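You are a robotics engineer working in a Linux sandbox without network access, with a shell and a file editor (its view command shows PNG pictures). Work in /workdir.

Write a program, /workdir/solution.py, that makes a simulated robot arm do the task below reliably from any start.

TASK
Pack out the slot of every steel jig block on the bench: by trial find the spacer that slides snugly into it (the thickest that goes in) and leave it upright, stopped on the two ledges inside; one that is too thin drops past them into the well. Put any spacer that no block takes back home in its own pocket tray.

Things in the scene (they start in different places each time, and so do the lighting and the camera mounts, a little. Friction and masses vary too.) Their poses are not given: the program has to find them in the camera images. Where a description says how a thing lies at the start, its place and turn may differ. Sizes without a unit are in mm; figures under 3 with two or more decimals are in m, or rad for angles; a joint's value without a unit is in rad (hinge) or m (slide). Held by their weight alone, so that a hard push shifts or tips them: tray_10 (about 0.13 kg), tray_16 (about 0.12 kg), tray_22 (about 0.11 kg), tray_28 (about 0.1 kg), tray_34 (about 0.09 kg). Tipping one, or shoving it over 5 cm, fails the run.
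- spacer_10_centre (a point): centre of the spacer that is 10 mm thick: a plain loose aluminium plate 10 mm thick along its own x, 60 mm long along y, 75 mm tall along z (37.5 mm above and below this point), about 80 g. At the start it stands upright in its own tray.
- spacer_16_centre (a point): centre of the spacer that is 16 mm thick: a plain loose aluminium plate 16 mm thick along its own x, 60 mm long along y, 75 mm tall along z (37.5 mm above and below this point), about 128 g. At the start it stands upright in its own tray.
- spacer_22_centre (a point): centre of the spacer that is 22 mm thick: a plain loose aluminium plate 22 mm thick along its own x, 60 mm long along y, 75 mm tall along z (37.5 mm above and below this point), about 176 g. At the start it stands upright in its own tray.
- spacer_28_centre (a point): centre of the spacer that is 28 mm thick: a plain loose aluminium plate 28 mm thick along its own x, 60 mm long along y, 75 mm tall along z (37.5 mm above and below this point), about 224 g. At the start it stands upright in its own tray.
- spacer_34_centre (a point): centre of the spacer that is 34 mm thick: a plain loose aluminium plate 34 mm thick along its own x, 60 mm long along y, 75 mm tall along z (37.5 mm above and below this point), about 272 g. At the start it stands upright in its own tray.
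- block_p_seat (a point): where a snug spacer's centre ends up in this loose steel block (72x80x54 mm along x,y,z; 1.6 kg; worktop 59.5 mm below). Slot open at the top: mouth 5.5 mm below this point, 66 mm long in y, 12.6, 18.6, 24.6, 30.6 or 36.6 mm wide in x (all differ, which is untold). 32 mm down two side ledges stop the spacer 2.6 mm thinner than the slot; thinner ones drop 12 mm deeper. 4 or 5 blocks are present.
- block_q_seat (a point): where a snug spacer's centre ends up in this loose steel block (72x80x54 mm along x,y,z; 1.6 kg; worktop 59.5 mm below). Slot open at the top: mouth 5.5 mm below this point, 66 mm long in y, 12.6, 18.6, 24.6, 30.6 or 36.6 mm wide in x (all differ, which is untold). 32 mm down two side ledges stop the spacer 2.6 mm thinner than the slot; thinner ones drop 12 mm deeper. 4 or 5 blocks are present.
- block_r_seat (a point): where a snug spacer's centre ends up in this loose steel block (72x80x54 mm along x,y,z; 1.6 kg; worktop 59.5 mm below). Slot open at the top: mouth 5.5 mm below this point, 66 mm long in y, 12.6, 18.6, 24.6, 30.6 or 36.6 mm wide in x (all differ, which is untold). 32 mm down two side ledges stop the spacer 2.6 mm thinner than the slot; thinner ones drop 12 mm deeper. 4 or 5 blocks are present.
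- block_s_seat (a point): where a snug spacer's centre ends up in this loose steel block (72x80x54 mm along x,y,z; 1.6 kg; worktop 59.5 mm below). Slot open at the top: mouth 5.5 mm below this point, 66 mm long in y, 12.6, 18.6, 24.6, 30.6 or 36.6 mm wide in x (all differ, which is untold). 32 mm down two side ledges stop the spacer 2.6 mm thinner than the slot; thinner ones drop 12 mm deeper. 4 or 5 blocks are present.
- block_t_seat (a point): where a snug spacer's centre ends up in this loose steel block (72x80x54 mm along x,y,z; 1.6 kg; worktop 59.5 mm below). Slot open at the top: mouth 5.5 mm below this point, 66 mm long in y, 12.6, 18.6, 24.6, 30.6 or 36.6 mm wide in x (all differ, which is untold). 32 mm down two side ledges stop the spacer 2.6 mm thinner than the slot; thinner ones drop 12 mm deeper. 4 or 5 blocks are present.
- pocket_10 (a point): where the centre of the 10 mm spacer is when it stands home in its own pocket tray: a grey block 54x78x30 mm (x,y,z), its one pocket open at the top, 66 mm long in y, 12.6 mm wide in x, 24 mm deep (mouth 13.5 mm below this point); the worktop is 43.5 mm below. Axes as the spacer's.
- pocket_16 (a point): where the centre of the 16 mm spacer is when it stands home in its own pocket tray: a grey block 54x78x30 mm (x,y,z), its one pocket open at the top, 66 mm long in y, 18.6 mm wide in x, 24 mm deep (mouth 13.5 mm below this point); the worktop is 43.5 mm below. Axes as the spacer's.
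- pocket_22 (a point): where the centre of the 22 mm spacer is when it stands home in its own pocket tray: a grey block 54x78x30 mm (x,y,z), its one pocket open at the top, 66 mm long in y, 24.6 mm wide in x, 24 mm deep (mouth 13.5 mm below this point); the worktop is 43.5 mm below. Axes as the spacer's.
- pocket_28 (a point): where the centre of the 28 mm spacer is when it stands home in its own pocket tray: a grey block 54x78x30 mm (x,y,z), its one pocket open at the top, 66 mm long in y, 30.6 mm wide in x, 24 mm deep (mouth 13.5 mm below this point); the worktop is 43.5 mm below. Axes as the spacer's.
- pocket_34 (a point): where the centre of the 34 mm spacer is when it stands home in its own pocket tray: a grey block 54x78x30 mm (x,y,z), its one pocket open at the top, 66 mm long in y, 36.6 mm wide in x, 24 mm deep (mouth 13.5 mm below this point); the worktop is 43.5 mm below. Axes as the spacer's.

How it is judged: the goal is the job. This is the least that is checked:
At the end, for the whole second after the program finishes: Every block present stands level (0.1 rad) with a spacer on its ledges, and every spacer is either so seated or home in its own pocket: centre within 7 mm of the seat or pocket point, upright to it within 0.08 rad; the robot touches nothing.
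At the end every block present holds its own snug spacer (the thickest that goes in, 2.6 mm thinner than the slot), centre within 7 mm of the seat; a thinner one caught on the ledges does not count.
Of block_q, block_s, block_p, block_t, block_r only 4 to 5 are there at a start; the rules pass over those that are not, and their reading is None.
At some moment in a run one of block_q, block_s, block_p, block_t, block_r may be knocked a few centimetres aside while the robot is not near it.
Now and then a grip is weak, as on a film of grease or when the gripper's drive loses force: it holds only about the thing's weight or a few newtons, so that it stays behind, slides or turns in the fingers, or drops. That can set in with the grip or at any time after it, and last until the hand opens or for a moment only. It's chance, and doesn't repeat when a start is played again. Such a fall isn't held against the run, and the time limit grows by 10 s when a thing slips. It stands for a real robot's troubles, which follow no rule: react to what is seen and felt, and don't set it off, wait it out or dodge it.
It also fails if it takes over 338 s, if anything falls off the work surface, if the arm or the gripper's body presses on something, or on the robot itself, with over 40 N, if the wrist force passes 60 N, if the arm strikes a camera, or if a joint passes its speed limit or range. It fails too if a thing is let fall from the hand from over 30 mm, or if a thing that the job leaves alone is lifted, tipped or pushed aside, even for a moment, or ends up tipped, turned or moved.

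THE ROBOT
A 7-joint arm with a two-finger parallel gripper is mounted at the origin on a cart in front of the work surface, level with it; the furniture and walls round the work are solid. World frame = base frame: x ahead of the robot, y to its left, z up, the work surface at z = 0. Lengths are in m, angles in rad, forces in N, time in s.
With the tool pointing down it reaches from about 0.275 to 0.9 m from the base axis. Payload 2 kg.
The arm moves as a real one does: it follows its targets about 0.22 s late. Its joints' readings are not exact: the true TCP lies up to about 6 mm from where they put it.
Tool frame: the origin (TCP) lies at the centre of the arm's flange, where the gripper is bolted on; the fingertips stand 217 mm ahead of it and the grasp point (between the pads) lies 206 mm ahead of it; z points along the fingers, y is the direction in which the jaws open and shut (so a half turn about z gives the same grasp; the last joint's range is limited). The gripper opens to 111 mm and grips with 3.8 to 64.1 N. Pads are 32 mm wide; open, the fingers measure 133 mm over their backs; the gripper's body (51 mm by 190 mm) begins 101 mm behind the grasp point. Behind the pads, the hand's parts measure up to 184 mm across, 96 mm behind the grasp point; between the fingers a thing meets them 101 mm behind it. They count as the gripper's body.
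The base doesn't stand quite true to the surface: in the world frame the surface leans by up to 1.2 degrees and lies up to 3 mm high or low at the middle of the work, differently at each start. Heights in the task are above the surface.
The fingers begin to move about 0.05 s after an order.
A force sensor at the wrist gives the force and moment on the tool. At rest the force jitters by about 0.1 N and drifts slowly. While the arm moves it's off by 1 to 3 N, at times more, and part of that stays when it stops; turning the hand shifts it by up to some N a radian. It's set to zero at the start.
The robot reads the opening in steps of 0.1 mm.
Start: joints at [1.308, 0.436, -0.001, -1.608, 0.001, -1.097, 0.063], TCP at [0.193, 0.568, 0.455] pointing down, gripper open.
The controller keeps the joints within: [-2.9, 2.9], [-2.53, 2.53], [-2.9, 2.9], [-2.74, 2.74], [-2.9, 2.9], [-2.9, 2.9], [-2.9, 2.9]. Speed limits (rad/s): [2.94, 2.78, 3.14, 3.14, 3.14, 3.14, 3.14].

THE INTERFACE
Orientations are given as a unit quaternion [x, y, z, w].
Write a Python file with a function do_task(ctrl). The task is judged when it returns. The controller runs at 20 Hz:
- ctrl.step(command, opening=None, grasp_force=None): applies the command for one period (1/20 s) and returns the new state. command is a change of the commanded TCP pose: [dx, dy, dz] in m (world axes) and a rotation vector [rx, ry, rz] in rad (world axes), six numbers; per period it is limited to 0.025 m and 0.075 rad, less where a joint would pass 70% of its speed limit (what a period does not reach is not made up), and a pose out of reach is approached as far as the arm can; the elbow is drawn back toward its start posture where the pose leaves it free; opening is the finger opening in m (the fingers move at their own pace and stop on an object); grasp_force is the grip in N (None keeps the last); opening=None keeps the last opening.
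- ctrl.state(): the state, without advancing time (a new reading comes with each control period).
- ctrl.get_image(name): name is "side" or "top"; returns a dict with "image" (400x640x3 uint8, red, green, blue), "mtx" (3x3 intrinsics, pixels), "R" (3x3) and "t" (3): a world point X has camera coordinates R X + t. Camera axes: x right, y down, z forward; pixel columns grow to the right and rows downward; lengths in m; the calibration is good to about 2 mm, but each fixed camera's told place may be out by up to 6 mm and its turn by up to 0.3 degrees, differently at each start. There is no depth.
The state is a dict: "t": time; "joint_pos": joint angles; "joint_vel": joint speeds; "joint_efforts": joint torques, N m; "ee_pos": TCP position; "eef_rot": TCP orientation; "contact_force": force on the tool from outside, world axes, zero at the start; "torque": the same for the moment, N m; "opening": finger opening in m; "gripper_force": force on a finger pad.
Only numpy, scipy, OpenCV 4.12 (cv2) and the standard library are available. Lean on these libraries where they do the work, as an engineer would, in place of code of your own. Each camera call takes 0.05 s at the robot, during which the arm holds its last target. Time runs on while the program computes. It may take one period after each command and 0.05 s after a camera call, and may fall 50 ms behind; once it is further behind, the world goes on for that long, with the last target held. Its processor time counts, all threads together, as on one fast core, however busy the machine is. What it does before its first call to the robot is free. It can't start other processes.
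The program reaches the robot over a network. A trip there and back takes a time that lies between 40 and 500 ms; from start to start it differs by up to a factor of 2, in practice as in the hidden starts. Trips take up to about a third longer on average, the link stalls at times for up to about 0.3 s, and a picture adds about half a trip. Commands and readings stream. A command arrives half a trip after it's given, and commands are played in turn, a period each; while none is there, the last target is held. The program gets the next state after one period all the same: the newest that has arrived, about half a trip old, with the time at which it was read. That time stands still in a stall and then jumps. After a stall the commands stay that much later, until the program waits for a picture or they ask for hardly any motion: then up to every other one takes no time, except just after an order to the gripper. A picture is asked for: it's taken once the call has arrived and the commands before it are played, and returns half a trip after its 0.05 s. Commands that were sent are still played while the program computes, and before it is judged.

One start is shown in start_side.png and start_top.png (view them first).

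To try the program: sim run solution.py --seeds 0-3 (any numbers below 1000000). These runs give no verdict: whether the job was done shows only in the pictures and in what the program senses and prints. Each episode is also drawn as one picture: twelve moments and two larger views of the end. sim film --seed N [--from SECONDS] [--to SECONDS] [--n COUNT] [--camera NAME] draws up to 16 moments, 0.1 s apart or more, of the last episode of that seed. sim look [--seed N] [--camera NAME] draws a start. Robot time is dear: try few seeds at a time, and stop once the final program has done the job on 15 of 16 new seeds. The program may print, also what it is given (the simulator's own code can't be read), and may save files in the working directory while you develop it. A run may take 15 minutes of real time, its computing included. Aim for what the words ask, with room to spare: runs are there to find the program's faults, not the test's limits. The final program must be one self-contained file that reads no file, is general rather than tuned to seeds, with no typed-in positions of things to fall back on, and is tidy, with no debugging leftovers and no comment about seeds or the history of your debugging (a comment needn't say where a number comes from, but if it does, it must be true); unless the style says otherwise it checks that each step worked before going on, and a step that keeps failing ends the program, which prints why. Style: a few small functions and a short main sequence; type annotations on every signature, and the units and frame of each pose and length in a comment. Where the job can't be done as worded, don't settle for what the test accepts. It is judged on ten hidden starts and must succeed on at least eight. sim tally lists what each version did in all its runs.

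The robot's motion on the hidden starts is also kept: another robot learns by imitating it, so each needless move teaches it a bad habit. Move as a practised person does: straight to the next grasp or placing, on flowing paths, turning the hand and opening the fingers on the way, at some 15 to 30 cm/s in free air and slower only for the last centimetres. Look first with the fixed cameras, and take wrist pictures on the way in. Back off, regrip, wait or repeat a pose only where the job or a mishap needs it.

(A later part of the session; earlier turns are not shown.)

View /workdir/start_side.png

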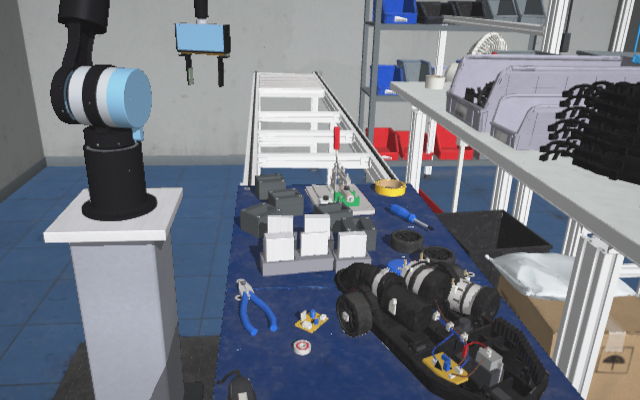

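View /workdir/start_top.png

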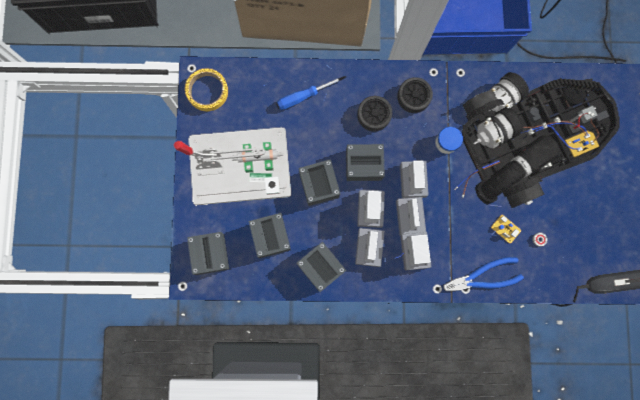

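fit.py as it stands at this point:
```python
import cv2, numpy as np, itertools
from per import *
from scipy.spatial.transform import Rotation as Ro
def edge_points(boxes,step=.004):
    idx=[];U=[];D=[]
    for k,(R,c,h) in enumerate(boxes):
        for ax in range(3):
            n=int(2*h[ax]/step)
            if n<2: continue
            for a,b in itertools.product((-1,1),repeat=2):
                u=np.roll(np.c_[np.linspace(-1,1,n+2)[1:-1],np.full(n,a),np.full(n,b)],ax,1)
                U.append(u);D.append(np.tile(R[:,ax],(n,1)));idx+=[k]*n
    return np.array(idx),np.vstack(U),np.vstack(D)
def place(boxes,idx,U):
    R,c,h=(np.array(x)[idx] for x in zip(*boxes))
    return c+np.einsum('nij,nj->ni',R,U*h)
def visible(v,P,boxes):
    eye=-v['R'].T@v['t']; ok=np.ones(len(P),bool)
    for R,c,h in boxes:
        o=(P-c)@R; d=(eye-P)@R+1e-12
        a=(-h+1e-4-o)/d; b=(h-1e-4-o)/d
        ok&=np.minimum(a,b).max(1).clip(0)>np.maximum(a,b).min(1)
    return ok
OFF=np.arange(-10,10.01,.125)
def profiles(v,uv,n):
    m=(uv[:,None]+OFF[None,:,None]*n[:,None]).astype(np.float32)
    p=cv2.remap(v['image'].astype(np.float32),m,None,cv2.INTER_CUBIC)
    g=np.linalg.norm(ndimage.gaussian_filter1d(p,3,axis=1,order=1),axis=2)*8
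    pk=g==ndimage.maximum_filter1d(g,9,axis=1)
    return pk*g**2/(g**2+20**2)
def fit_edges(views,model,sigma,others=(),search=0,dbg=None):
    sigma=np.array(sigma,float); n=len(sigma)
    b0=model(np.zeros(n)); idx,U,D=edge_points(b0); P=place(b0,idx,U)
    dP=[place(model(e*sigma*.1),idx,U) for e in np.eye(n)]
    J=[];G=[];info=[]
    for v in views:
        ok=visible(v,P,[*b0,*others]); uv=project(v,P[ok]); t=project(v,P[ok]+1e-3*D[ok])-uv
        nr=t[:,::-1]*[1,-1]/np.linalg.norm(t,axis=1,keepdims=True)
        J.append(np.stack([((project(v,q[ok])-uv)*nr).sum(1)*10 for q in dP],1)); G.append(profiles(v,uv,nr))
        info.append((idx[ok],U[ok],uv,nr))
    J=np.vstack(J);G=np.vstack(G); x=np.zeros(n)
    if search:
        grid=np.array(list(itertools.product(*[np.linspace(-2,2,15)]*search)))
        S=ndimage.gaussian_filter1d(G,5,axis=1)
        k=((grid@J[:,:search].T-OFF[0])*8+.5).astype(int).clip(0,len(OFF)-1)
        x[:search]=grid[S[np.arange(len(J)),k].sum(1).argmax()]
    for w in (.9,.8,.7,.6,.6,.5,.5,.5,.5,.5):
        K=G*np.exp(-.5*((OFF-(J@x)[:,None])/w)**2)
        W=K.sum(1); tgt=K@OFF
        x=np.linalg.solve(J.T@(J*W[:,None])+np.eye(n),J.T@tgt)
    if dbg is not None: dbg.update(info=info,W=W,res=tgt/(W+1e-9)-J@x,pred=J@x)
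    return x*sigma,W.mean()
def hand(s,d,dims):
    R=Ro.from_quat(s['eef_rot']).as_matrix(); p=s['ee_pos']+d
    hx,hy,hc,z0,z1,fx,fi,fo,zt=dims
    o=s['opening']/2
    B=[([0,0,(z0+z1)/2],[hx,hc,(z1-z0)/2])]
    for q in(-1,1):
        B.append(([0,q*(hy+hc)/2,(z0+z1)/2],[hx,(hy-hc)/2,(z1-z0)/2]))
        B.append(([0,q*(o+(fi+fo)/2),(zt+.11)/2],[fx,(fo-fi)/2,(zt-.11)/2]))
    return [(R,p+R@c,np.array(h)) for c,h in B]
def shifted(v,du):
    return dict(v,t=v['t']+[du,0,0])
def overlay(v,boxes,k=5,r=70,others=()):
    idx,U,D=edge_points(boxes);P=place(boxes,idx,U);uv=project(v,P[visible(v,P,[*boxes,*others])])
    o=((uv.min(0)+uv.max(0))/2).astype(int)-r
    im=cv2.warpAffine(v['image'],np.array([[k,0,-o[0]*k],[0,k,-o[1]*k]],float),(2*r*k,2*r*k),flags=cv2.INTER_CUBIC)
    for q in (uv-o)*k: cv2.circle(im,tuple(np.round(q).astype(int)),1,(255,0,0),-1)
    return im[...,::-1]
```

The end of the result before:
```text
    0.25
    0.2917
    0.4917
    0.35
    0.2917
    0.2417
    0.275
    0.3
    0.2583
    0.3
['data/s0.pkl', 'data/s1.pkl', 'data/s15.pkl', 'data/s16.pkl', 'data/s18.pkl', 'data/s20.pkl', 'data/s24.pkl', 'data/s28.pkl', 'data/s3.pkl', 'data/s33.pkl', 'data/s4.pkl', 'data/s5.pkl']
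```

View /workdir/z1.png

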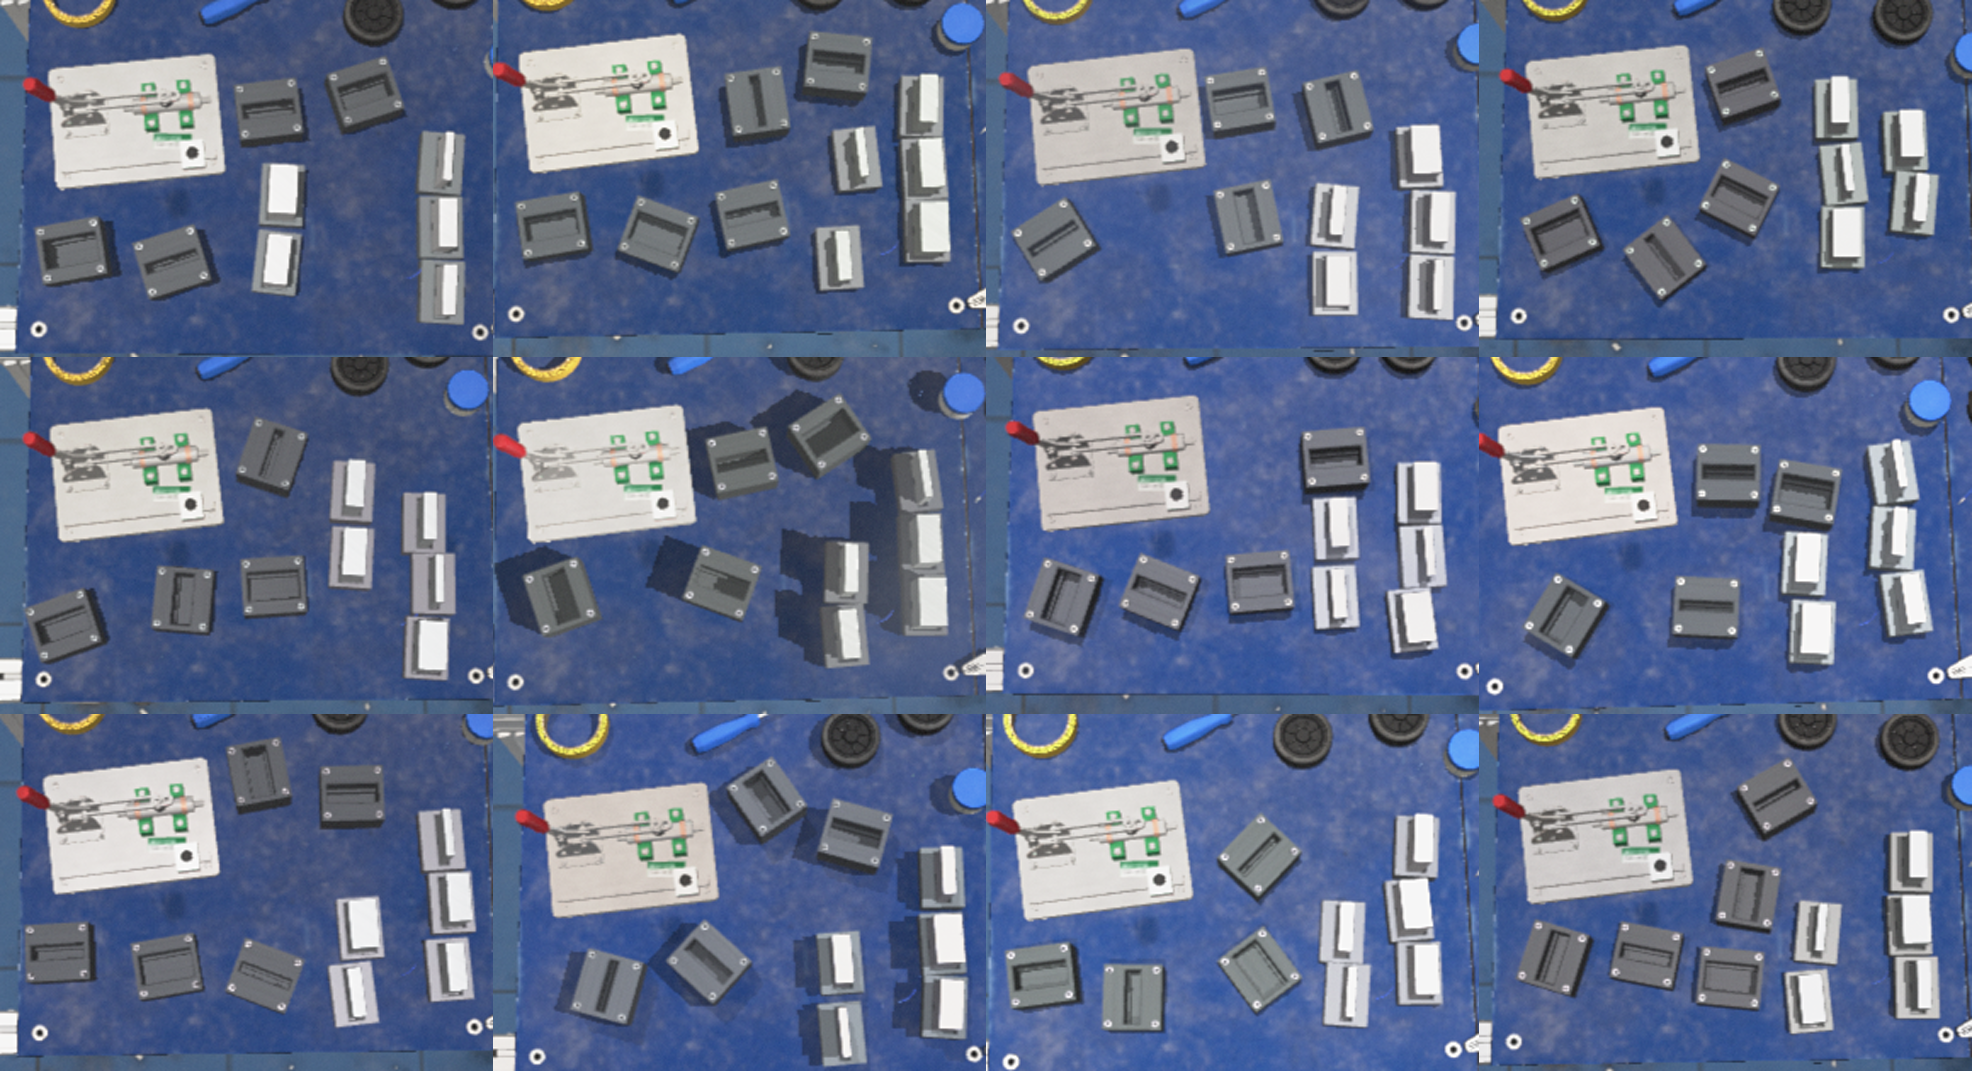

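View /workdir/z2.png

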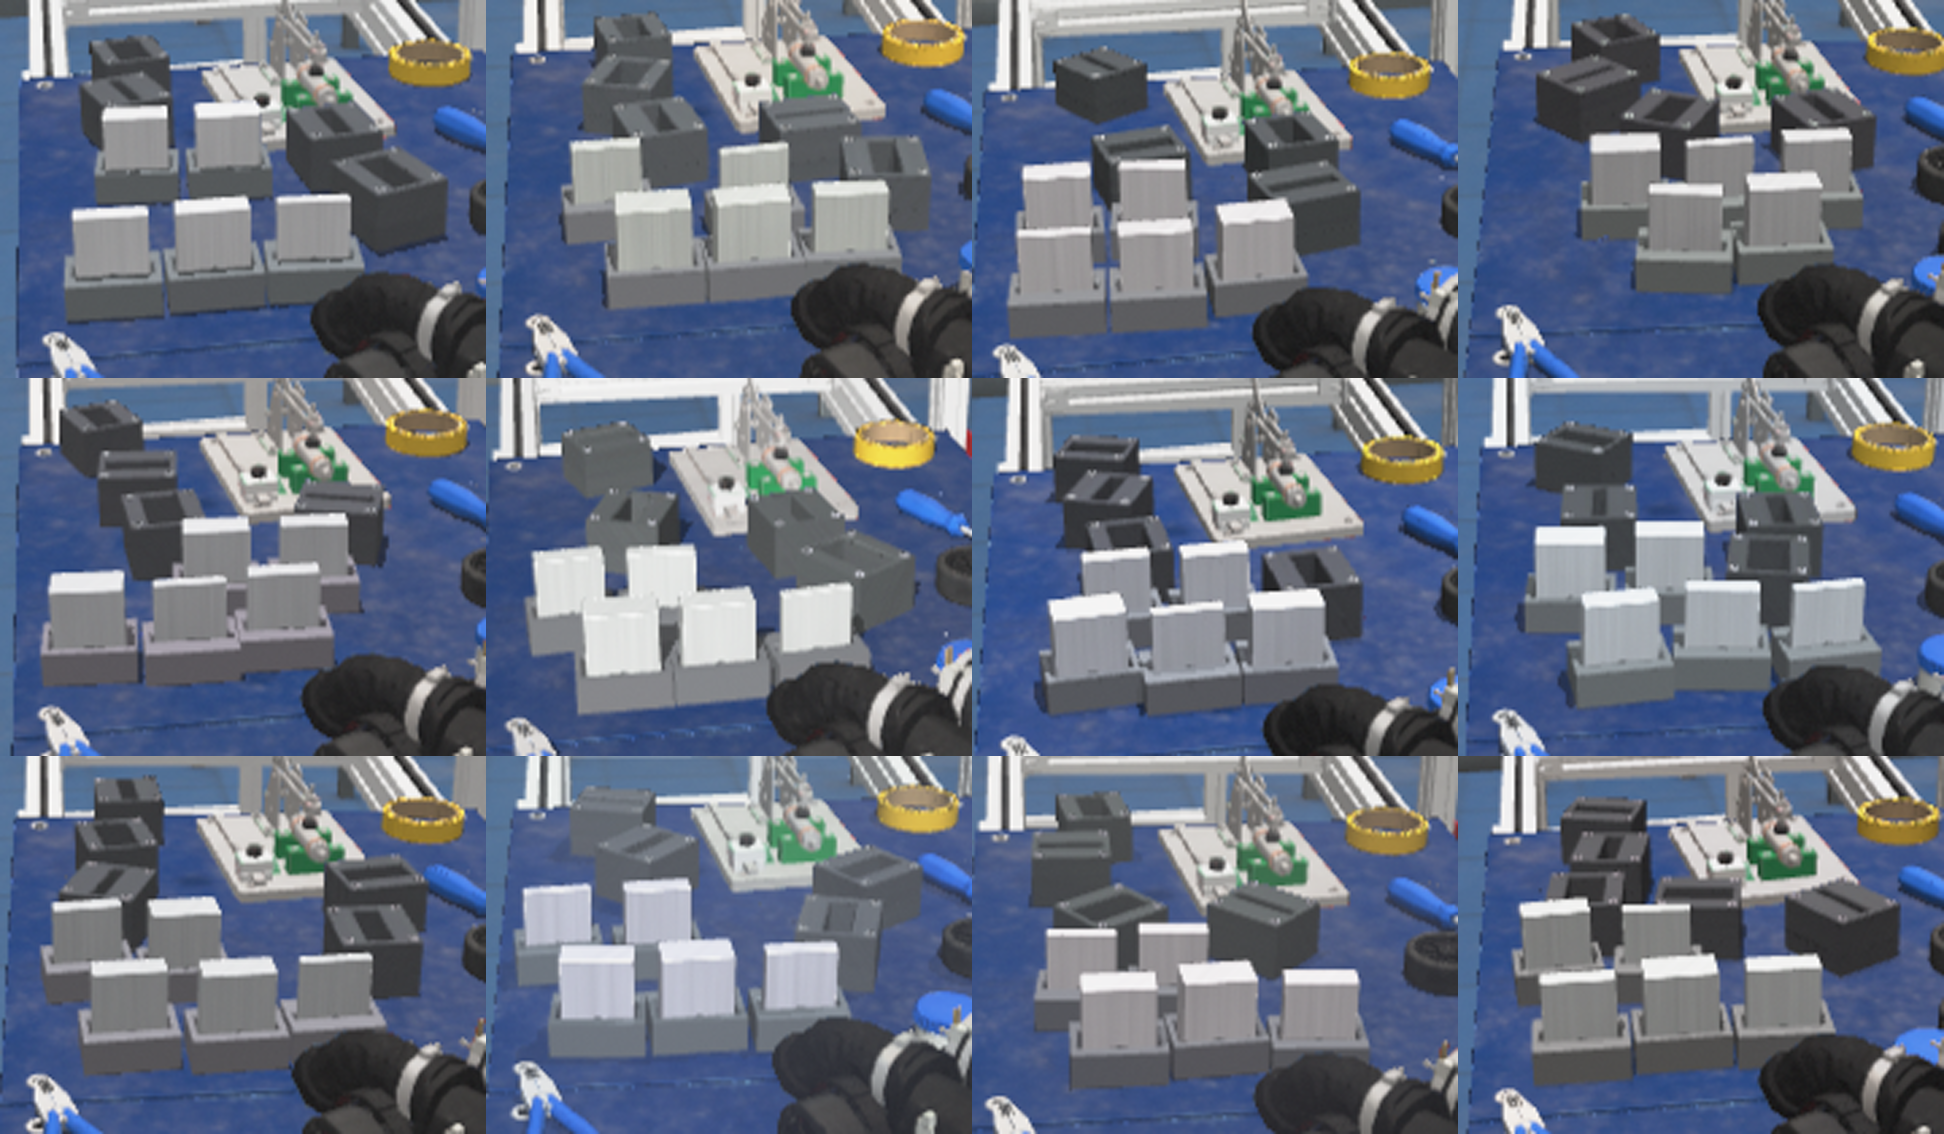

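```bash
cd /workdir; cat > p1.py <<'E'
"""Pack each jig block's slot with its snug spacer.

The cameras give every pose and a first guess at each slot's width; the spacer is then tried in
the slot, and only a stop on the ledges counts as a fit.

Lengths are in m, angles in rad, forces in N. Poses are in the world frame as the top camera sees
it, unless marked "arm frame": the world frame as the arm's joint readings give it. The two lie
some millimetres apart, which is measured by finding the hand in the pictures.
"""
from __future__ import annotations

import itertools
from dataclasses import dataclass, field, replace
from typing import Any, Callable, Sequence

import cv2
import numpy as np
from scipy import ndimage
from scipy.optimize import linear_sum_assignment
from scipy.spatial import cKDTree
from scipy.spatial.transform import Rotation

Array = np.ndarray

# Parts, m, in their own axes: x across the slot, y along it, z up.
THICKNESS = np.array([0.010, 0.016, 0.022, 0.028, 0.034])  # indexed by a spacer's "size"
SPACER_LENGTH, SPACER_HEIGHT = 0.060, 0.075
PLAY = np.array([0.0013, 0.003])  # how far a snug spacer may be off centre in x, y
BLOCK_HALF, LEDGE_DEPTH = np.array([0.036, 0.040, 0.027]), 0.032
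TRAY_HALF, POCKET_DEPTH = np.array([0.027, 0.039, 0.015]), 0.024
SCREWS = np.array([[1, 1, 0], [1, -1, 0], [-1, -1, 0], [-1, 1, 0]]) * [0.0295, 0.0335, 0]

# Hand, m, along the tool's z from the flange.
GRASP_POINT, FINGERTIP = 0.206, 0.217
UP = np.array([0.0, 0.0, 1.0])


# ---------------------------------------------------------------- boxes and cameras

@dataclass(frozen=True)
class Box:
    axes: Array  # 3x3, own axes as columns, world frame
    centre: Array  # m, world frame
    half: Array  # m, half sizes along own axes
    tone: int = 0  # -1 darker, +1 brighter than what is round it, 0 unknown

    @property
    def top(self) -> Array:
        """Centre of the +z face (m, world frame)."""
        return self.centre + self.axes[:, 2] * self.half[2]

    def moved(self, shift: Array, turn: Sequence[float] = (0, 0, 0)) -> Box:
        """Shifted (m) and turned about its centre (rotation vector, rad), world axes."""
        return replace(self, axes=turning(turn) @ self.axes, centre=self.centre + shift)

    def distance(self, points: Array) -> Array:
        """Distance (m) of world points from the box, negative inside."""
        out = np.abs((points - self.centre) @ self.axes) - self.half
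        return np.linalg.norm(out.clip(0), axis=-1) + out.max(-1).clip(max=0)


def turning(vector: Sequence[float]) -> Array:
    """Rotation matrix of a rotation vector (rad)."""
    return cv2.Rodrigues(np.asarray(vector, float))[0]


def spacer_half(size: int) -> Array:
    return np.array([THICKNESS[size], SPACER_LENGTH, SPACER_HEIGHT]) / 2


class View:
    """One picture with its calibration."""

    def __init__(self, shot: dict[str, Any]) -> None:
        self.image = np.asarray(shot["image"], np.float32)
        self.grey = self.image[..., 1].copy()
        self.matrix = np.asarray(shot["mtx"]) @ shot["R"]
        self.eye = -np.asarray(shot["R"]).T @ shot["t"]  # m, world frame
        self.right = np.asarray(shot["R"])[0]

    def project(self, points: Array) -> Array:
        """Pixels of world points (m)."""
        q = (points - self.eye) @ self.matrix.T
        return q[..., :2] / q[..., 2:]

    def rays(self, pixels: Array) -> Array:
        rays = np.insert(np.asarray(pixels, float), 2, 1, axis=-1) @ np.linalg.inv(self.matrix).T
        return rays / np.linalg.norm(rays, axis=-1, keepdims=True)

    def on_plane(self, pixels: Array, plane: Array, height: float) -> Array:
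        """World points (m) seen at pixels, `height` m above the plane z = plane . (x, y, 1)."""
        rays, normal = self.rays(pixels), np.append(-plane[:2], 1)
        reach = (plane[2] + height - self.eye @ normal) / (rays @ normal)
        return self.eye + rays * reach[..., None]

    def cast(self, pixels: Array, boxes: Sequence[Box]) -> tuple[Array, Array]:
        """Range (m, inf if none) and tone of the first box seen at each pixel."""
        rays = self.rays(pixels)
        ranges, tones = np.full(len(rays), np.inf), np.zeros(len(rays))
        for box in boxes:
            start, slope = (self.eye - box.centre) @ box.axes, 1 / (rays @ box.axes + 1e-12)
            middle, spread = -start * slope, box.half * np.abs(slope)
            enter, leave = (middle - spread).max(1), (middle + spread).min(1)
            hit = (enter < leave) & (enter < ranges)
            ranges[hit], tones[hit] = enter[hit], box.tone
        return ranges, tones

    def patch(self, origin: Array, axes: Array, xs: Array, ys: Array) -> Array:
        """Brightness on the grid xs by ys (m) in the xy plane of a world pose."""
        grid = np.stack(np.broadcast_arrays(xs[:, None], ys[None, :], 0.0), -1)
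        pixels = self.project(origin + grid @ axes.T).astype(np.float32)
        return cv2.remap(self.grey, pixels, None, cv2.INTER_LINEAR)


# ---------------------------------------------------------------- fitting boxes to picture edges

ACROSS = np.arange(-10, 10.01, 0.125)  # px, where an edge is looked for, across its predicted line


def edge_samples(boxes: Sequence[Box]) -> tuple[Array, Array, Array]:
    """Points along all edges: box index, place in the unit cube, world direction of the edge."""
    rows = []
    for (index, box), axis in itertools.product(enumerate(boxes), range(3)):
        along = np.linspace(-1, 1, int(box.half[axis] / 0.0025) + 2)[1:-1, None]
        for corner in itertools.product((-1, 1), repeat=2):
            row = np.tile(np.r_[index, np.insert(corner, axis, 0), box.axes[:, axis]], along.shape)
            row[:, 1 + axis] = along[:, 0]
            rows.append(row)
    rows = np.vstack(rows)
    return rows[:, 0].astype(int), rows[:, 1:4], rows[:, 4:]


def box_points(boxes: Sequence[Box], index: Array, unit: Array) -> Array:
    """World points (m) at places in the unit cubes of the indexed boxes."""
    spans = np.array([box.axes * box.half for box in boxes])[index]
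    return np.array([box.centre for box in boxes])[index] + np.einsum("nij,nj->ni", spans, unit)


def edge_peaks(view: View, pixels: Array, normals: Array, boxes: Sequence[Box]) -> Array:
    """Strength (0..1) of the picture edges at ACROSS along each normal; wrong polarity gives 0."""
    lines = (pixels[:, None] + ACROSS[:, None] * normals[:, None]).astype(np.float32)
    colours = cv2.remap(view.image, lines, None, cv2.INTER_CUBIC)
    slope = colours[:, 8:] - colours[:, :-8]
    slope = cv2.copyMakeBorder(slope, 0, 0, 4, 4, cv2.BORDER_CONSTANT)
    power = np.einsum("ijk,ijk->ij", slope, slope)
    polarity = view.cast(pixels + normals / 2, boxes)[1] - view.cast(pixels - normals / 2, boxes)[1]
    peak = (power == cv2.dilate(power, np.ones((1, 9)))) & (slope[..., 1] * polarity[:, None] >= 0)
    return peak * power / (power + 25**2)


def fit_edges(views: Sequence[View], model: Callable[[Array], list[Box]], sigma: Sequence[float],
              others: Sequence[Box] = (), search: bool = True) -> tuple[Array, float]:
    """The parameters, expected within `sigma` of zero, that lay the model's edges on the pictures'.

    `others` only hide things. Also returns the share (0..1) of the visible edges that were found.
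    """
    count = len(sigma)
    boxes = model(np.zeros(count))
    index, unit, direction = edge_samples(boxes)
    points = box_points(boxes, index, unit)
    nudged = np.array([box_points(model(step), index, unit) for step in np.diag(sigma) / 100])
    jacobian, peaks = [], []
    for view in views:
        ranges = view.cast(view.project(points), [*boxes, *others])[0]
        seen = ranges > np.linalg.norm(points - view.eye, axis=1) - 0.001
        if not seen.any():
            continue
        pixels = view.project(points[seen])
        normals = (view.project(points[seen] + direction[seen] / 1000) - pixels)[:, ::-1] * [1, -1]
        normals /= np.linalg.norm(normals, axis=1, keepdims=True)
        jacobian.append(100 * ((view.project(nudged[:, seen]) - pixels) * normals).sum(2).T)
        peaks.append(edge_peaks(view, pixels, normals, [*boxes, *others]))
    if not peaks:
        return np.zeros(count), 0.0
    jacobian, peaks, x = np.vstack(jacobian), np.vstack(peaks), np.zeros(count)
    if search:  # coarse grid search, two parameters at a time
        blurred = ndimage.gaussian_filter1d(peaks, 5, axis=1)
        grid = list(itertools.product(np.linspace(-2.5, 2.5, 21), repeat=2))
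        for first in [*range(0, count - 1, 2)] * min(2, count // 2):
            trials = np.tile(x, (len(grid), 1))
            trials[:, first:first + 2] = grid
            columns = ((trials @ jacobian.T - ACROSS[0]) * 8 + 0.5).astype(int)
            hits = blurred[np.arange(len(peaks)), columns.clip(0, len(ACROSS) - 1)]
            x = trials[hits.sum(1).argmax()]
    rows, columns = np.nonzero(peaks > 0.02)
    slopes, offsets = jacobian[rows], ACROSS[columns]
    for width in np.linspace(1.0, 0.3, 15).clip(0.5):  # px; reweighted least squares
        weights = peaks[rows, columns] * np.exp(-0.5 * ((offsets - slopes @ x) / width) ** 2)
        x = np.linalg.solve(slopes.T * weights @ slopes + np.eye(count), slopes.T * weights @ offsets)
    return x * sigma, weights.sum() / len(peaks)


def fit_on_bench(view: View, boxes: list[Box], others: Sequence[Box] = ()) -> tuple[list[Box], float]:
    """Refine the place and turn of boxes that share a vertical axis; also the share of edges found."""
    def model(x: Array) -> list[Box]:
        return [box.moved(boxes[0].axes[:, :2] @ x[:2], boxes[0].axes[:, 2] * x[2]) for box in boxes]
    x, quality = fit_edges([view], model, [0.002, 0.002, 0.05], others, search=False)
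    return model(x), quality


# ---------------------------------------------------------------- finding the parts

def standing(top: Array, yaw: float, half: Array, plane: Array, tone: int = 0) -> Box:
    """A box square to the bench plane, its top centre at `top` (m, world), its x at `yaw` (rad)."""
    axes = turning([plane[1], -plane[0], 0]) @ turning([0, 0, yaw])
    return Box(axes, top - axes[:, 2] * half[2], half, tone)


def within_reach(points: Array) -> Array:
    return (points[..., 0] > 0.2) & (np.hypot(points[..., 0], points[..., 1]) < 0.85)


def face_brightness(view: View, block: Box) -> Array:
    """Samples of a block's top face on both sides of the slot."""
    xs, ys = np.array([-0.031, -0.025, 0.025, 0.031]), np.linspace(-0.022, 0.022, 9)
    return view.patch(block.top, block.axes, xs, ys)


def centre_on_screws(view: View, block: Box) -> Box:
    """Move a block onto the centroids of its four bright screw heads."""
    xs = np.linspace(-0.0055, 0.0055, 23)
    disc = np.hypot(xs[:, None], xs) < 0.0056
    face = np.median(face_brightness(view, block))
    for _ in range(4):
        heads = np.array([view.patch(block.top + block.axes @ s, block.axes, xs, xs) for s in SCREWS])
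        heads = (heads / face - 1.08).clip(1e-6, 0.3) * disc
        offsets = np.c_[heads.sum(2) @ xs, heads.sum(1) @ xs, np.zeros(4)] / heads.sum((1, 2))[:, None]
        turn = np.cross(SCREWS, offsets).sum(0) / (SCREWS**2).sum()
        block = block.moved(block.axes @ offsets.mean(0), block.axes @ turn)
    return block


def find_blocks(view: View, plane: Array) -> list[Box]:
    """Every block whose four screws show round a plain grey face."""
    blobs = cv2.GaussianBlur(view.grey, (0, 0), 1.5) - cv2.GaussianBlur(view.grey, (0, 0), 3.0)
    pixels = np.argwhere((blobs == cv2.dilate(blobs, np.ones((5, 5)))) & (blobs > 7))[:, ::-1]
    spots = view.on_plane(pixels, plane, 2 * BLOCK_HALF[2])
    spots = spots[within_reach(spots)]
    tree = cKDTree(spots)
    a, b = spots[tree.query_pairs(0.094, output_type="ndarray").T]
    diagonal = np.linalg.norm(b - a, axis=1) > 0.085
    tops, span = ((a + b) / 2)[diagonal], (b - a)[diagonal]
    yaws = np.arctan2(span[:, 1], span[:, 0]) - np.arctan2(SCREWS[0, 1], SCREWS[0, 0])
    corner = Rotation.from_rotvec(yaws[:, None] * UP).apply(SCREWS[1])
    misses = np.maximum(tree.query(tops + corner)[0], tree.query(tops - corner)[0])
    blocks = []
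    for k in np.argsort(misses)[:np.sum(misses < 0.0045)]:
        block = standing(tops[k], yaws[k], BLOCK_HALF, plane)
        if any(other.distance(block.centre) < 0.02 for other in blocks):
            continue
        face = face_brightness(view, block)
        rim = block.top + SCREWS * [1, 0, 0] @ block.axes.T
        colour = cv2.remap(view.image, view.project(rim)[None].astype(np.float32), None, 1)[0]
        grey = (np.ptp(colour, axis=1) < 0.25 * colour.max(1)).all()
        if grey and 40 < np.median(face) < 180 and face.std() < 0.25 * face.mean():
            blocks.append(centre_on_screws(view, block))
    return blocks


def slot_width(view: View, block: Box) -> float:
    """Width (m) of a block's slot: twice the reach of its dark inner walls from the centre line."""
    xs = np.arange(0.024, 0, -0.0002)
    reach = []
    for side in (-1, 1):
        rows = view.patch(block.top, block.axes, side * xs, np.linspace(-0.029, 0.029, 30))
        dark = 1 - (rows / rows[:12].mean(0)).mean(1)
        first = np.argmax(dark > 0.08)
        depth = dark[first:first + 12].max()
        reach.append(xs[np.argmax(dark > depth / 2)] if depth > 0.08 else 0.0)
    return 2 * max(reach)


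def tray_under(spacer: Box) -> Box:
    drop = SPACER_HEIGHT / 2 - POCKET_DEPTH + TRAY_HALF[2]
    return Box(spacer.axes, spacer.centre - spacer.axes[:, 2] * drop, TRAY_HALF)


def bright_bars(view: View, plane: Array) -> list[Box]:
    """Bright bars with the outline of a spacer's top, as spacers standing in their trays."""
    height = 2 * TRAY_HALF[2] - POCKET_DEPTH + SPACER_HEIGHT
    bars = []
    for level in range(240, 170, -6):
        mask = cv2.morphologyEx(np.uint8(view.grey > level), cv2.MORPH_OPEN, np.ones((2, 2)))
        for outline in cv2.findContours(mask, cv2.RETR_LIST, cv2.CHAIN_APPROX_NONE)[0]:
            if not 45 < len(outline) < 130:
                continue
            points = view.on_plane(outline[:, 0] - 0.5, plane, height)
            middle, (width, length), degrees = cv2.minAreaRect(np.float32(points[:, :2]))
            if width > length:
                width, length, degrees = length, width, degrees + 90
            top = np.array([*middle, points[:, 2].mean()])
            filled = cv2.contourArea(np.float32(points[:, :2])) > 0.7 * width * length
            if (filled and 0.054 < length < 0.064 and 0.004 < width < 0.038 and within_reach(top)
                    and all(bar.distance(top) > 0.01 for bar in bars)):
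                half = np.array([width + 0.002, SPACER_LENGTH, SPACER_HEIGHT]) / 2
                bars.append(standing(top, np.radians(degrees), half, plane, tone=1))
    return bars


def find_spacers(view: View, plane: Array) -> list[Box]:
    """The five spacers in their trays, thinnest first."""
    bars = bright_bars(view, plane)
    scores, fits = np.zeros((len(THICKNESS), len(bars))), {}
    for size, (k, bar) in itertools.product(range(len(THICKNESS)), enumerate(bars)):
        if abs(2 * bar.half[0] - THICKNESS[size]) < 0.006:
            spacer = replace(bar, half=spacer_half(size))
            scores[size, k] = fit_on_bench(view, [spacer, tray_under(spacer)])[1]
            lid = Box(bar.axes, bar.top, spacer.half * [1, 1, 0.01], tone=1)
            (lid,), quality = fit_on_bench(view, [lid])
            scores[size, k] += quality
            fits[size, k] = replace(spacer, axes=lid.axes, centre=spacer.centre + lid.centre - bar.top)
    chosen = list(zip(*linear_sum_assignment(scores, maximize=True)))
    global DBG; DBG=scores
    return [fits[pair] for pair in chosen if pair in fits]


def onto_plane(view: View, box: Box, old: Array, new: Array) -> Box:
    """The box that looks the same in the view, if the bench plane is `new` and not `old`."""
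    height = box.top[2] - old @ [*box.top[:2], 1]
    top = view.on_plane(view.project(box.top), new, height)
    return standing(top, np.arctan2(box.axes[1, 0], box.axes[0, 0]), box.half, new, box.tone)


def fit_bench(top: View, side: View, boxes: list[Box], plane: Array) -> Array:
    """The bench plane that makes boxes found from above match the side view too.

    The side camera is shifted sideways to agree with the top one.
    """
    middle = np.mean([box.centre for box in boxes], axis=0)

    def tilted(x: Array) -> Array:
        return plane + [x[2], x[3], x[1] - x[2:4] @ middle[:2]]

    def model(x: Array) -> list[Box]:
        return [onto_plane(top, box, plane, tilted(x)).moved(side.right * x[0]) for box in boxes]

    x, quality = fit_edges([side], model, [0.008, 0.006, 0.012, 0.012])
    side.eye = side.eye - side.right * x[0]
    global DBG2; DBG2=x,quality
    return tilted(x)


def hand_boxes(axes: Array, grasp: Array, opening: float) -> list[Box]:
    """The gripper's body, its black end caps and fingers, for a grasp point (m, world frame)."""
    parts = [([0, 0, 0.0454], [0.0252, 0.0894, 0.0449], 0)]  # m, tool frame: centre, half size
    for side in (-1, 1):
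        parts.append(([0, side * 0.092, 0.0454], [0.0252, 0.0026, 0.0449], -1))
        parts.append(([0, side * (opening / 2 + 0.0067), 0.1635], [0.016, 0.0037, 0.0535], -1))
    return [Box(axes, grasp + axes @ (centre - GRASP_POINT * UP), np.array(half), tone)
            for centre, half, tone in parts]
E
cat > t3.py <<'E'
import p1,pickle,glob,time
from p1 import *
np.set_printoptions(linewidth=200,suppress=True,precision=2)
def overlay(v,boxes,k,box,others=()):
    i,u,_=edge_samples(boxes);P=box_points(boxes,i,u);uv=v.project(P)
    uv=uv[v.cast(uv,[*boxes,*others])[0]>np.linalg.norm(P-v.eye,axis=1)-.001]
    o=np.array(box[:2])
    im=cv2.warpAffine(v.image,np.array([[k,0,-o[0]*k],[0,k,-o[1]*k]],float),(box[2]*k,box[3]*k),flags=cv2.INTER_CUBIC).clip(0,255).astype(np.uint8)
    for q in (uv-o)*k: cv2.circle(im,tuple(np.round(q).astype(int)),1,(255,0,0),-1)
    return im[...,::-1]
if __name__=='__main__':
  L=[]
  for f in sorted(glob.glob('data/s*.pkl')):
    d=pickle.load(open(f,'rb')); top,side=View(d['top']),View(d['side']); pl=np.zeros(3)
    t0=time.process_time(); B=find_blocks(top,pl); t1=time.process_time(); S=find_spacers(top,pl); t2=time.process_time()
    al=B+S+[tray_under(s) for s in S]
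    new=fit_bench(top,side,al,pl); x=p1.DBG2; t3=time.process_time()
    al=[onto_plane(top,b,pl,new) for b in al]
    fit_bench(top,side,al,new)
    print(f,len(B),len(S),np.array([slot_width(top,b) for b in al[:len(B)]])*1e3,x[0]*1e3,round(x[1],2),p1.DBG2[0]*1e3,np.array([t1-t0,t2-t1,t3-t2]),p1.DBG.max(0))
    print('    edge-vs-screw',[((fit_on_bench(top,[b],al)[0][0].centre-b.centre)[:2]*1e3) for b in al[:len(B)]])
    L.append(overlay(side,al,3,(225,160,180,140)))
  cv2.imwrite('z1.png',np.vstack([np.hstack(L[i:i+3]) for i in range(0,12,3)]))
  d=pickle.load(open('data/s1.pkl','rb'))['top']
  for f in sorted(glob.glob('looks/*'),key=lambda f:int(f[11:-4])):
    d['image']=cv2.imread(f)[...,::-1]; top=View(d)
    B=find_blocks(top,pl);S=find_spacers(top,pl)
    print(f,len(B),len(S),np.sort([slot_width(top,b) for b in B])*1e3,np.sort(p1.DBG.max(0))[::-1])
E
OMP_NUM_THREADS=1 python3 t3.py
```

View /workdir/z1.png

```text
data/s0.pkl 4 5 [35.2 40.4 17.2 20.4] [-4.71 -0.05 -2.31 10.54] 0.56 [ 0.01  0.17 -0.09  0.97] [0.02 0.11 0.1 ] [1.56 1.61 1.57 1.59 1.51]
    edge-vs-screw [array([-0.51, -0.2 ]), array([-0.43, -0.65]), array([-0.4 , -0.33]), array([-0.69, -0.62])]
data/s1.pkl 5 5 [31.6 31.6 23.6 38.  14.8] [  8.03  -6.14 -16.85   2.15] 0.55 [-0.01 -0.13 -0.37  0.22] [0.01 0.08 0.06] [1.51 1.37 1.29 1.42 1.39]
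    edge-vs-screw [array([-1.23, -0.49]), array([-0.58, -0.23]), array([-0.37,  0.04]), array([-0.13, -0.19]), array([-0.16,  0.26])]
data/s15.pkl 4 5 [36.4 23.2 16.  28.8] [ 0.19 -7.38  0.89 14.16] 0.62 [ 0.   -0.04 -0.19  0.21] [0.01 0.08 0.05] [1.26 1.43 1.31 1.43 1.37 0.88]
    edge-vs-screw [array([-0.59,  0.01]), array([-0.5 ,  0.01]), array([-0.1 , -0.44]), array([-0.05, -0.14])]
data/s16.pkl 4 5 [24.8 36.8 16.4 41.6] [ 3.32  3.13 -0.2  -8.86] 0.63 [-0.03 -0.    0.06  0.01] [0.01 0.08 0.05] [1.13 1.35 1.26 1.35 1.34]
    edge-vs-screw [array([-0.74, -0.21]), array([-0.53, -0.2 ]), array([-0.36, -0.22]), array([-0.1, -0.7])]
data/s18.pkl 4 5 [15.2 34.4 39.6 30.8] [-3.07  3.59 14.85 11.12] 0.6 [-0.04 -0.01  0.56  0.2 ] [0.01 0.07 0.05] [1.38 1.47 1.49 1.44 1.48]
    edge-vs-screw [array([ 0.05, -0.51]), array([ 0.25, -0.03]), array([ 0.26, -0.11]), array([ 0.19, -0.74])]
data/s20.pkl 4 5 [34.  40.  22.4 27.6] [  1.48   0.89  12.51 -18.17] 0.44 [-0.03  0.05  0.92 -0.46] [0.02 0.11 0.07] [1.42 1.5  1.41 1.32 1.41]
    edge-vs-screw [array([ 0.04, -0.01]), array([-0.16,  0.48]), array([-0.46, -0.2 ]), array([-0.27,  0.07])]
data/s24.pkl 4 5 [30.  42.  37.2 23.6] [  2.83 -12.04  12.66  16.42] 0.55 [ 0.07 -0.02  1.87  0.35] [0.02 0.12 0.07] [1.41 1.39 1.27 1.37 1.24 0.87]
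    edge-vs-screw [array([-0.65,  0.56]), array([-0.89, -0.05]), array([-0.5 , -0.77]), array([ 0.06, -0.74])]
data/s28.pkl 4 5 [36.  38.  22.8 16. ] [-0.76 -3.75 10.54  1.58] 0.62 [0.03 0.01 0.32 0.07] [0.02 0.07 0.05] [1.3  1.21 1.43 1.29 1.3 ]
    edge-vs-screw [array([-0.35, -0.32]), array([-0.82, -0.31]), array([-0.7,  0.1]), array([-0.43, -0.25])]
data/s3.pkl 5 5 [22.8 30.8 34.4 17.2 41.6] [ 2.7  -6.44 19.2  -3.  ] 0.48 [0.16 0.06 0.54 0.33] [0.01 0.08 0.05] [1.46 1.41 1.26 1.3  1.45]
    edge-vs-screw [array([-0.35, -1.35]), array([-0.87,  0.39]), array([-0.66, -0.6 ]), array([-0.21, -0.1 ]), array([-0.2 , -0.94])]
data/s33.pkl 4 5 [21.2 28.  35.2 17.2] [ -1.27  -1.53 -14.47  -1.24] 0.55 [-0.03  0.04 -0.11  0.04] [0.01 0.08 0.05] [1.43 1.44 1.37 1.36 1.52 0.74]
    edge-vs-screw [array([-0.08, -0.02]), array([-0.41,  0.64]), array([-1.14,  0.22]), array([-0.4 , -0.79])]
data/s4.pkl 4 5 [40.4 24.4 34.4 16.8] [ 4.79  1.33 -8.55  4.86] 0.55 [ 0.03 -0.05 -0.24 -0.02] [0.01 0.09 0.05] [1.35 1.34 1.21 1.38 1.45 0.86]
    edge-vs-screw [array([0.44, 0.34]), array([-0.81, -0.24]), array([-0.56, -0.56]), array([-0.44,  0.09])]
data/s5.pkl 5 5 [23.2 29.6 34.  40.  15.6] [-1.33  0.81  2.43 24.69] 0.6 [-0.06 -0.02  0.21  0.17] [0.01 0.08 0.05] [1.47 1.43 1.43 1.4  1.48]
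    edge-vs-screw [array([-0.28, -0.21]), array([-0.61,  0.11]), array([-0.06,  0.09]), array([0.02, 0.18]), array([-0.11,  0.19])]
looks/look_1.png 5 5 [14.8 23.6 31.6 31.6 38. ] [1.51 1.42 1.39 1.37 1.31]
looks/look_2.png 4 5 [20.4 28.8 32.8 38.8] [1.39 1.33 1.31 1.3  1.22]
looks/look_3.png 4 5 [16.8 30.  33.2 40.8] [1.38 1.36 1.32 1.3  1.26]
looks/look_4.png 4 5 [16.8 23.2 34.4 40.4] [1.43 1.4  1.34 1.33 1.2 ]
looks/look_5.png 2 5 [14.8 38.8] [1.46 1.4  1.31 1.3  1.29]
looks/look_6.png 4 5 [23.2 28.8 34.  40.4] [1.36 1.3  1.28 1.28 1.21]
looks/look_7.png 5 5 [15.6 22.4 28.4 35.6 40.8] [1.61 1.49 1.47 1.39 1.37 1.04]
looks/look_8.png 4 5 [16.8 22.8 34.8 40.8] [1.49 1.29 1.28 1.26 1.22]
looks/look_10.png 4 5 [14.8 22.  27.6 40.8] [1.34 1.26 1.25 1.24 1.17]
looks/look_11.png 4 5 [15.2 27.6 33.2 38.8] [1.35 1.34 1.32 1.32 1.3 ]
looks/look_12.png 4 5 [20.8 27.6 32.4 39.2] [1.47 1.43 1.4  1.32 1.3 ]
looks/look_13.png 4 5 [16.8 22.  29.2 34.8] [1.41 1.4  1.36 1.36 1.34]
looks/look_14.png 5 5 [17.2 22.  30.4 37.2 40.4] [1.45 1.38 1.37 1.36 1.34]
looks/look_15.png 5 5 [17.2 21.2 26.8 32.4 39.2] [1.49 1.43 1.41 1.4  1.37 0.88 0.62]
looks/look_16.png 4 5 [15.6 22.8 28.8 35.6] [1.31 1.28 1.26 1.2  1.19]
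looks/look_17.png 3 5 [16.  35.6 40.4] [1.38 1.34 1.29 1.26 1.21]
looks/look_18.png 5 5 [14.8 20.  29.6 35.6 41.2] [1.49 1.44 1.41 1.4  1.39 0.87]
looks/look_19.png 3 5 [16.8 30.  39.2] [1.36 1.31 1.29 1.18 1.16]
looks/look_20.png 4 5 [15.6 23.2 35.2 39.2] [1.39 1.37 1.36 1.34 1.26]
looks/look_21.png 4 5 [22.4 26.8 34.  39.2] [1.44 1.41 1.33 1.28 1.22]
looks/look_22.png 4 5 [18.  22.  28.8 35.2] [1.5  1.4  1.34 1.23 1.18]
looks/look_23.png 5 5 [16.  22.4 27.6 34.  39.2] [1.41 1.41 1.34 1.31 1.21]
looks/look_24.png 3 5 [20.4 32.4 38. ] [1.26 1.26 1.23 1.21 1.17]
looks/look_25.png 4 5 [23.2 29.2 36.  41.6] [1.42 1.33 1.3  1.29 1.27]
looks/look_26.png 4 5 [15.2 20.8 26.  37.2] [1.46 1.38 1.35 1.24 1.23 0.81]
looks/look_27.png 3 5 [15.2 28.4 40.8] [1.43 1.43 1.41 1.32 1.3  0.91]
looks/look_28.png 3 5 [15.2 27.2 38.8] [1.46 1.44 1.33 1.22 1.19]
looks/look_29.png 4 5 [15.6 22.  36.  41.6] [1.46 1.31 1.28 1.27 1.27]
looks/look_30.png 5 5 [17.2 22.  29.2 30.4 41.2] [1.5  1.44 1.42 1.35 1.24]
looks/look_31.png 4 5 [14.4 22.  26.4 39.6] [1.38 1.37 1.34 1.31 1.14 0.91]
looks/look_32.png 3 5 [16.8 22.  39.6] [1.48 1.47 1.36 1.28 1.28]
looks/look_33.png 4 5 [14.8 29.6 36.  40. ] [1.47 1.45 1.42 1.36 1.3 ]
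looks/look_34.png 3 5 [16.8 20.8 27.2] [1.35 1.28 1.27 1.26 1.25 0.91]
looks/look_35.png 6 5 [16.8 22.  30.  34.  40.8 44.8] [1.48 1.38 1.35 1.34 1.28]
looks/look_36.png 4 5 [17.6 22.8 27.2 32.4] [1.53 1.47 1.46 1.44 1.35 0.74]
looks/look_37.png 5 5 [17.2 22.  29.2 30.8 40.4] [1.41 1.38 1.36 1.33 1.28 0.93]
looks/look_38.png 4 5 [14.4 24.8 28.  34. ] [1.5  1.47 1.39 1.38 1.32]
looks/look_39.png 5 5 [16.  21.6 28.8 34.  41.2] [1.43 1.39 1.34 1.34 1.32 0.9 ]
looks/look_40.png 4 5 [16.4 28.  33.2 39.2] [1.39 1.38 1.36 1.3  1.27]
looks/look_41.png 4 5 [15.2 22.4 28.8 40. ] [1.36 1.33 1.31 1.3  1.28]
```

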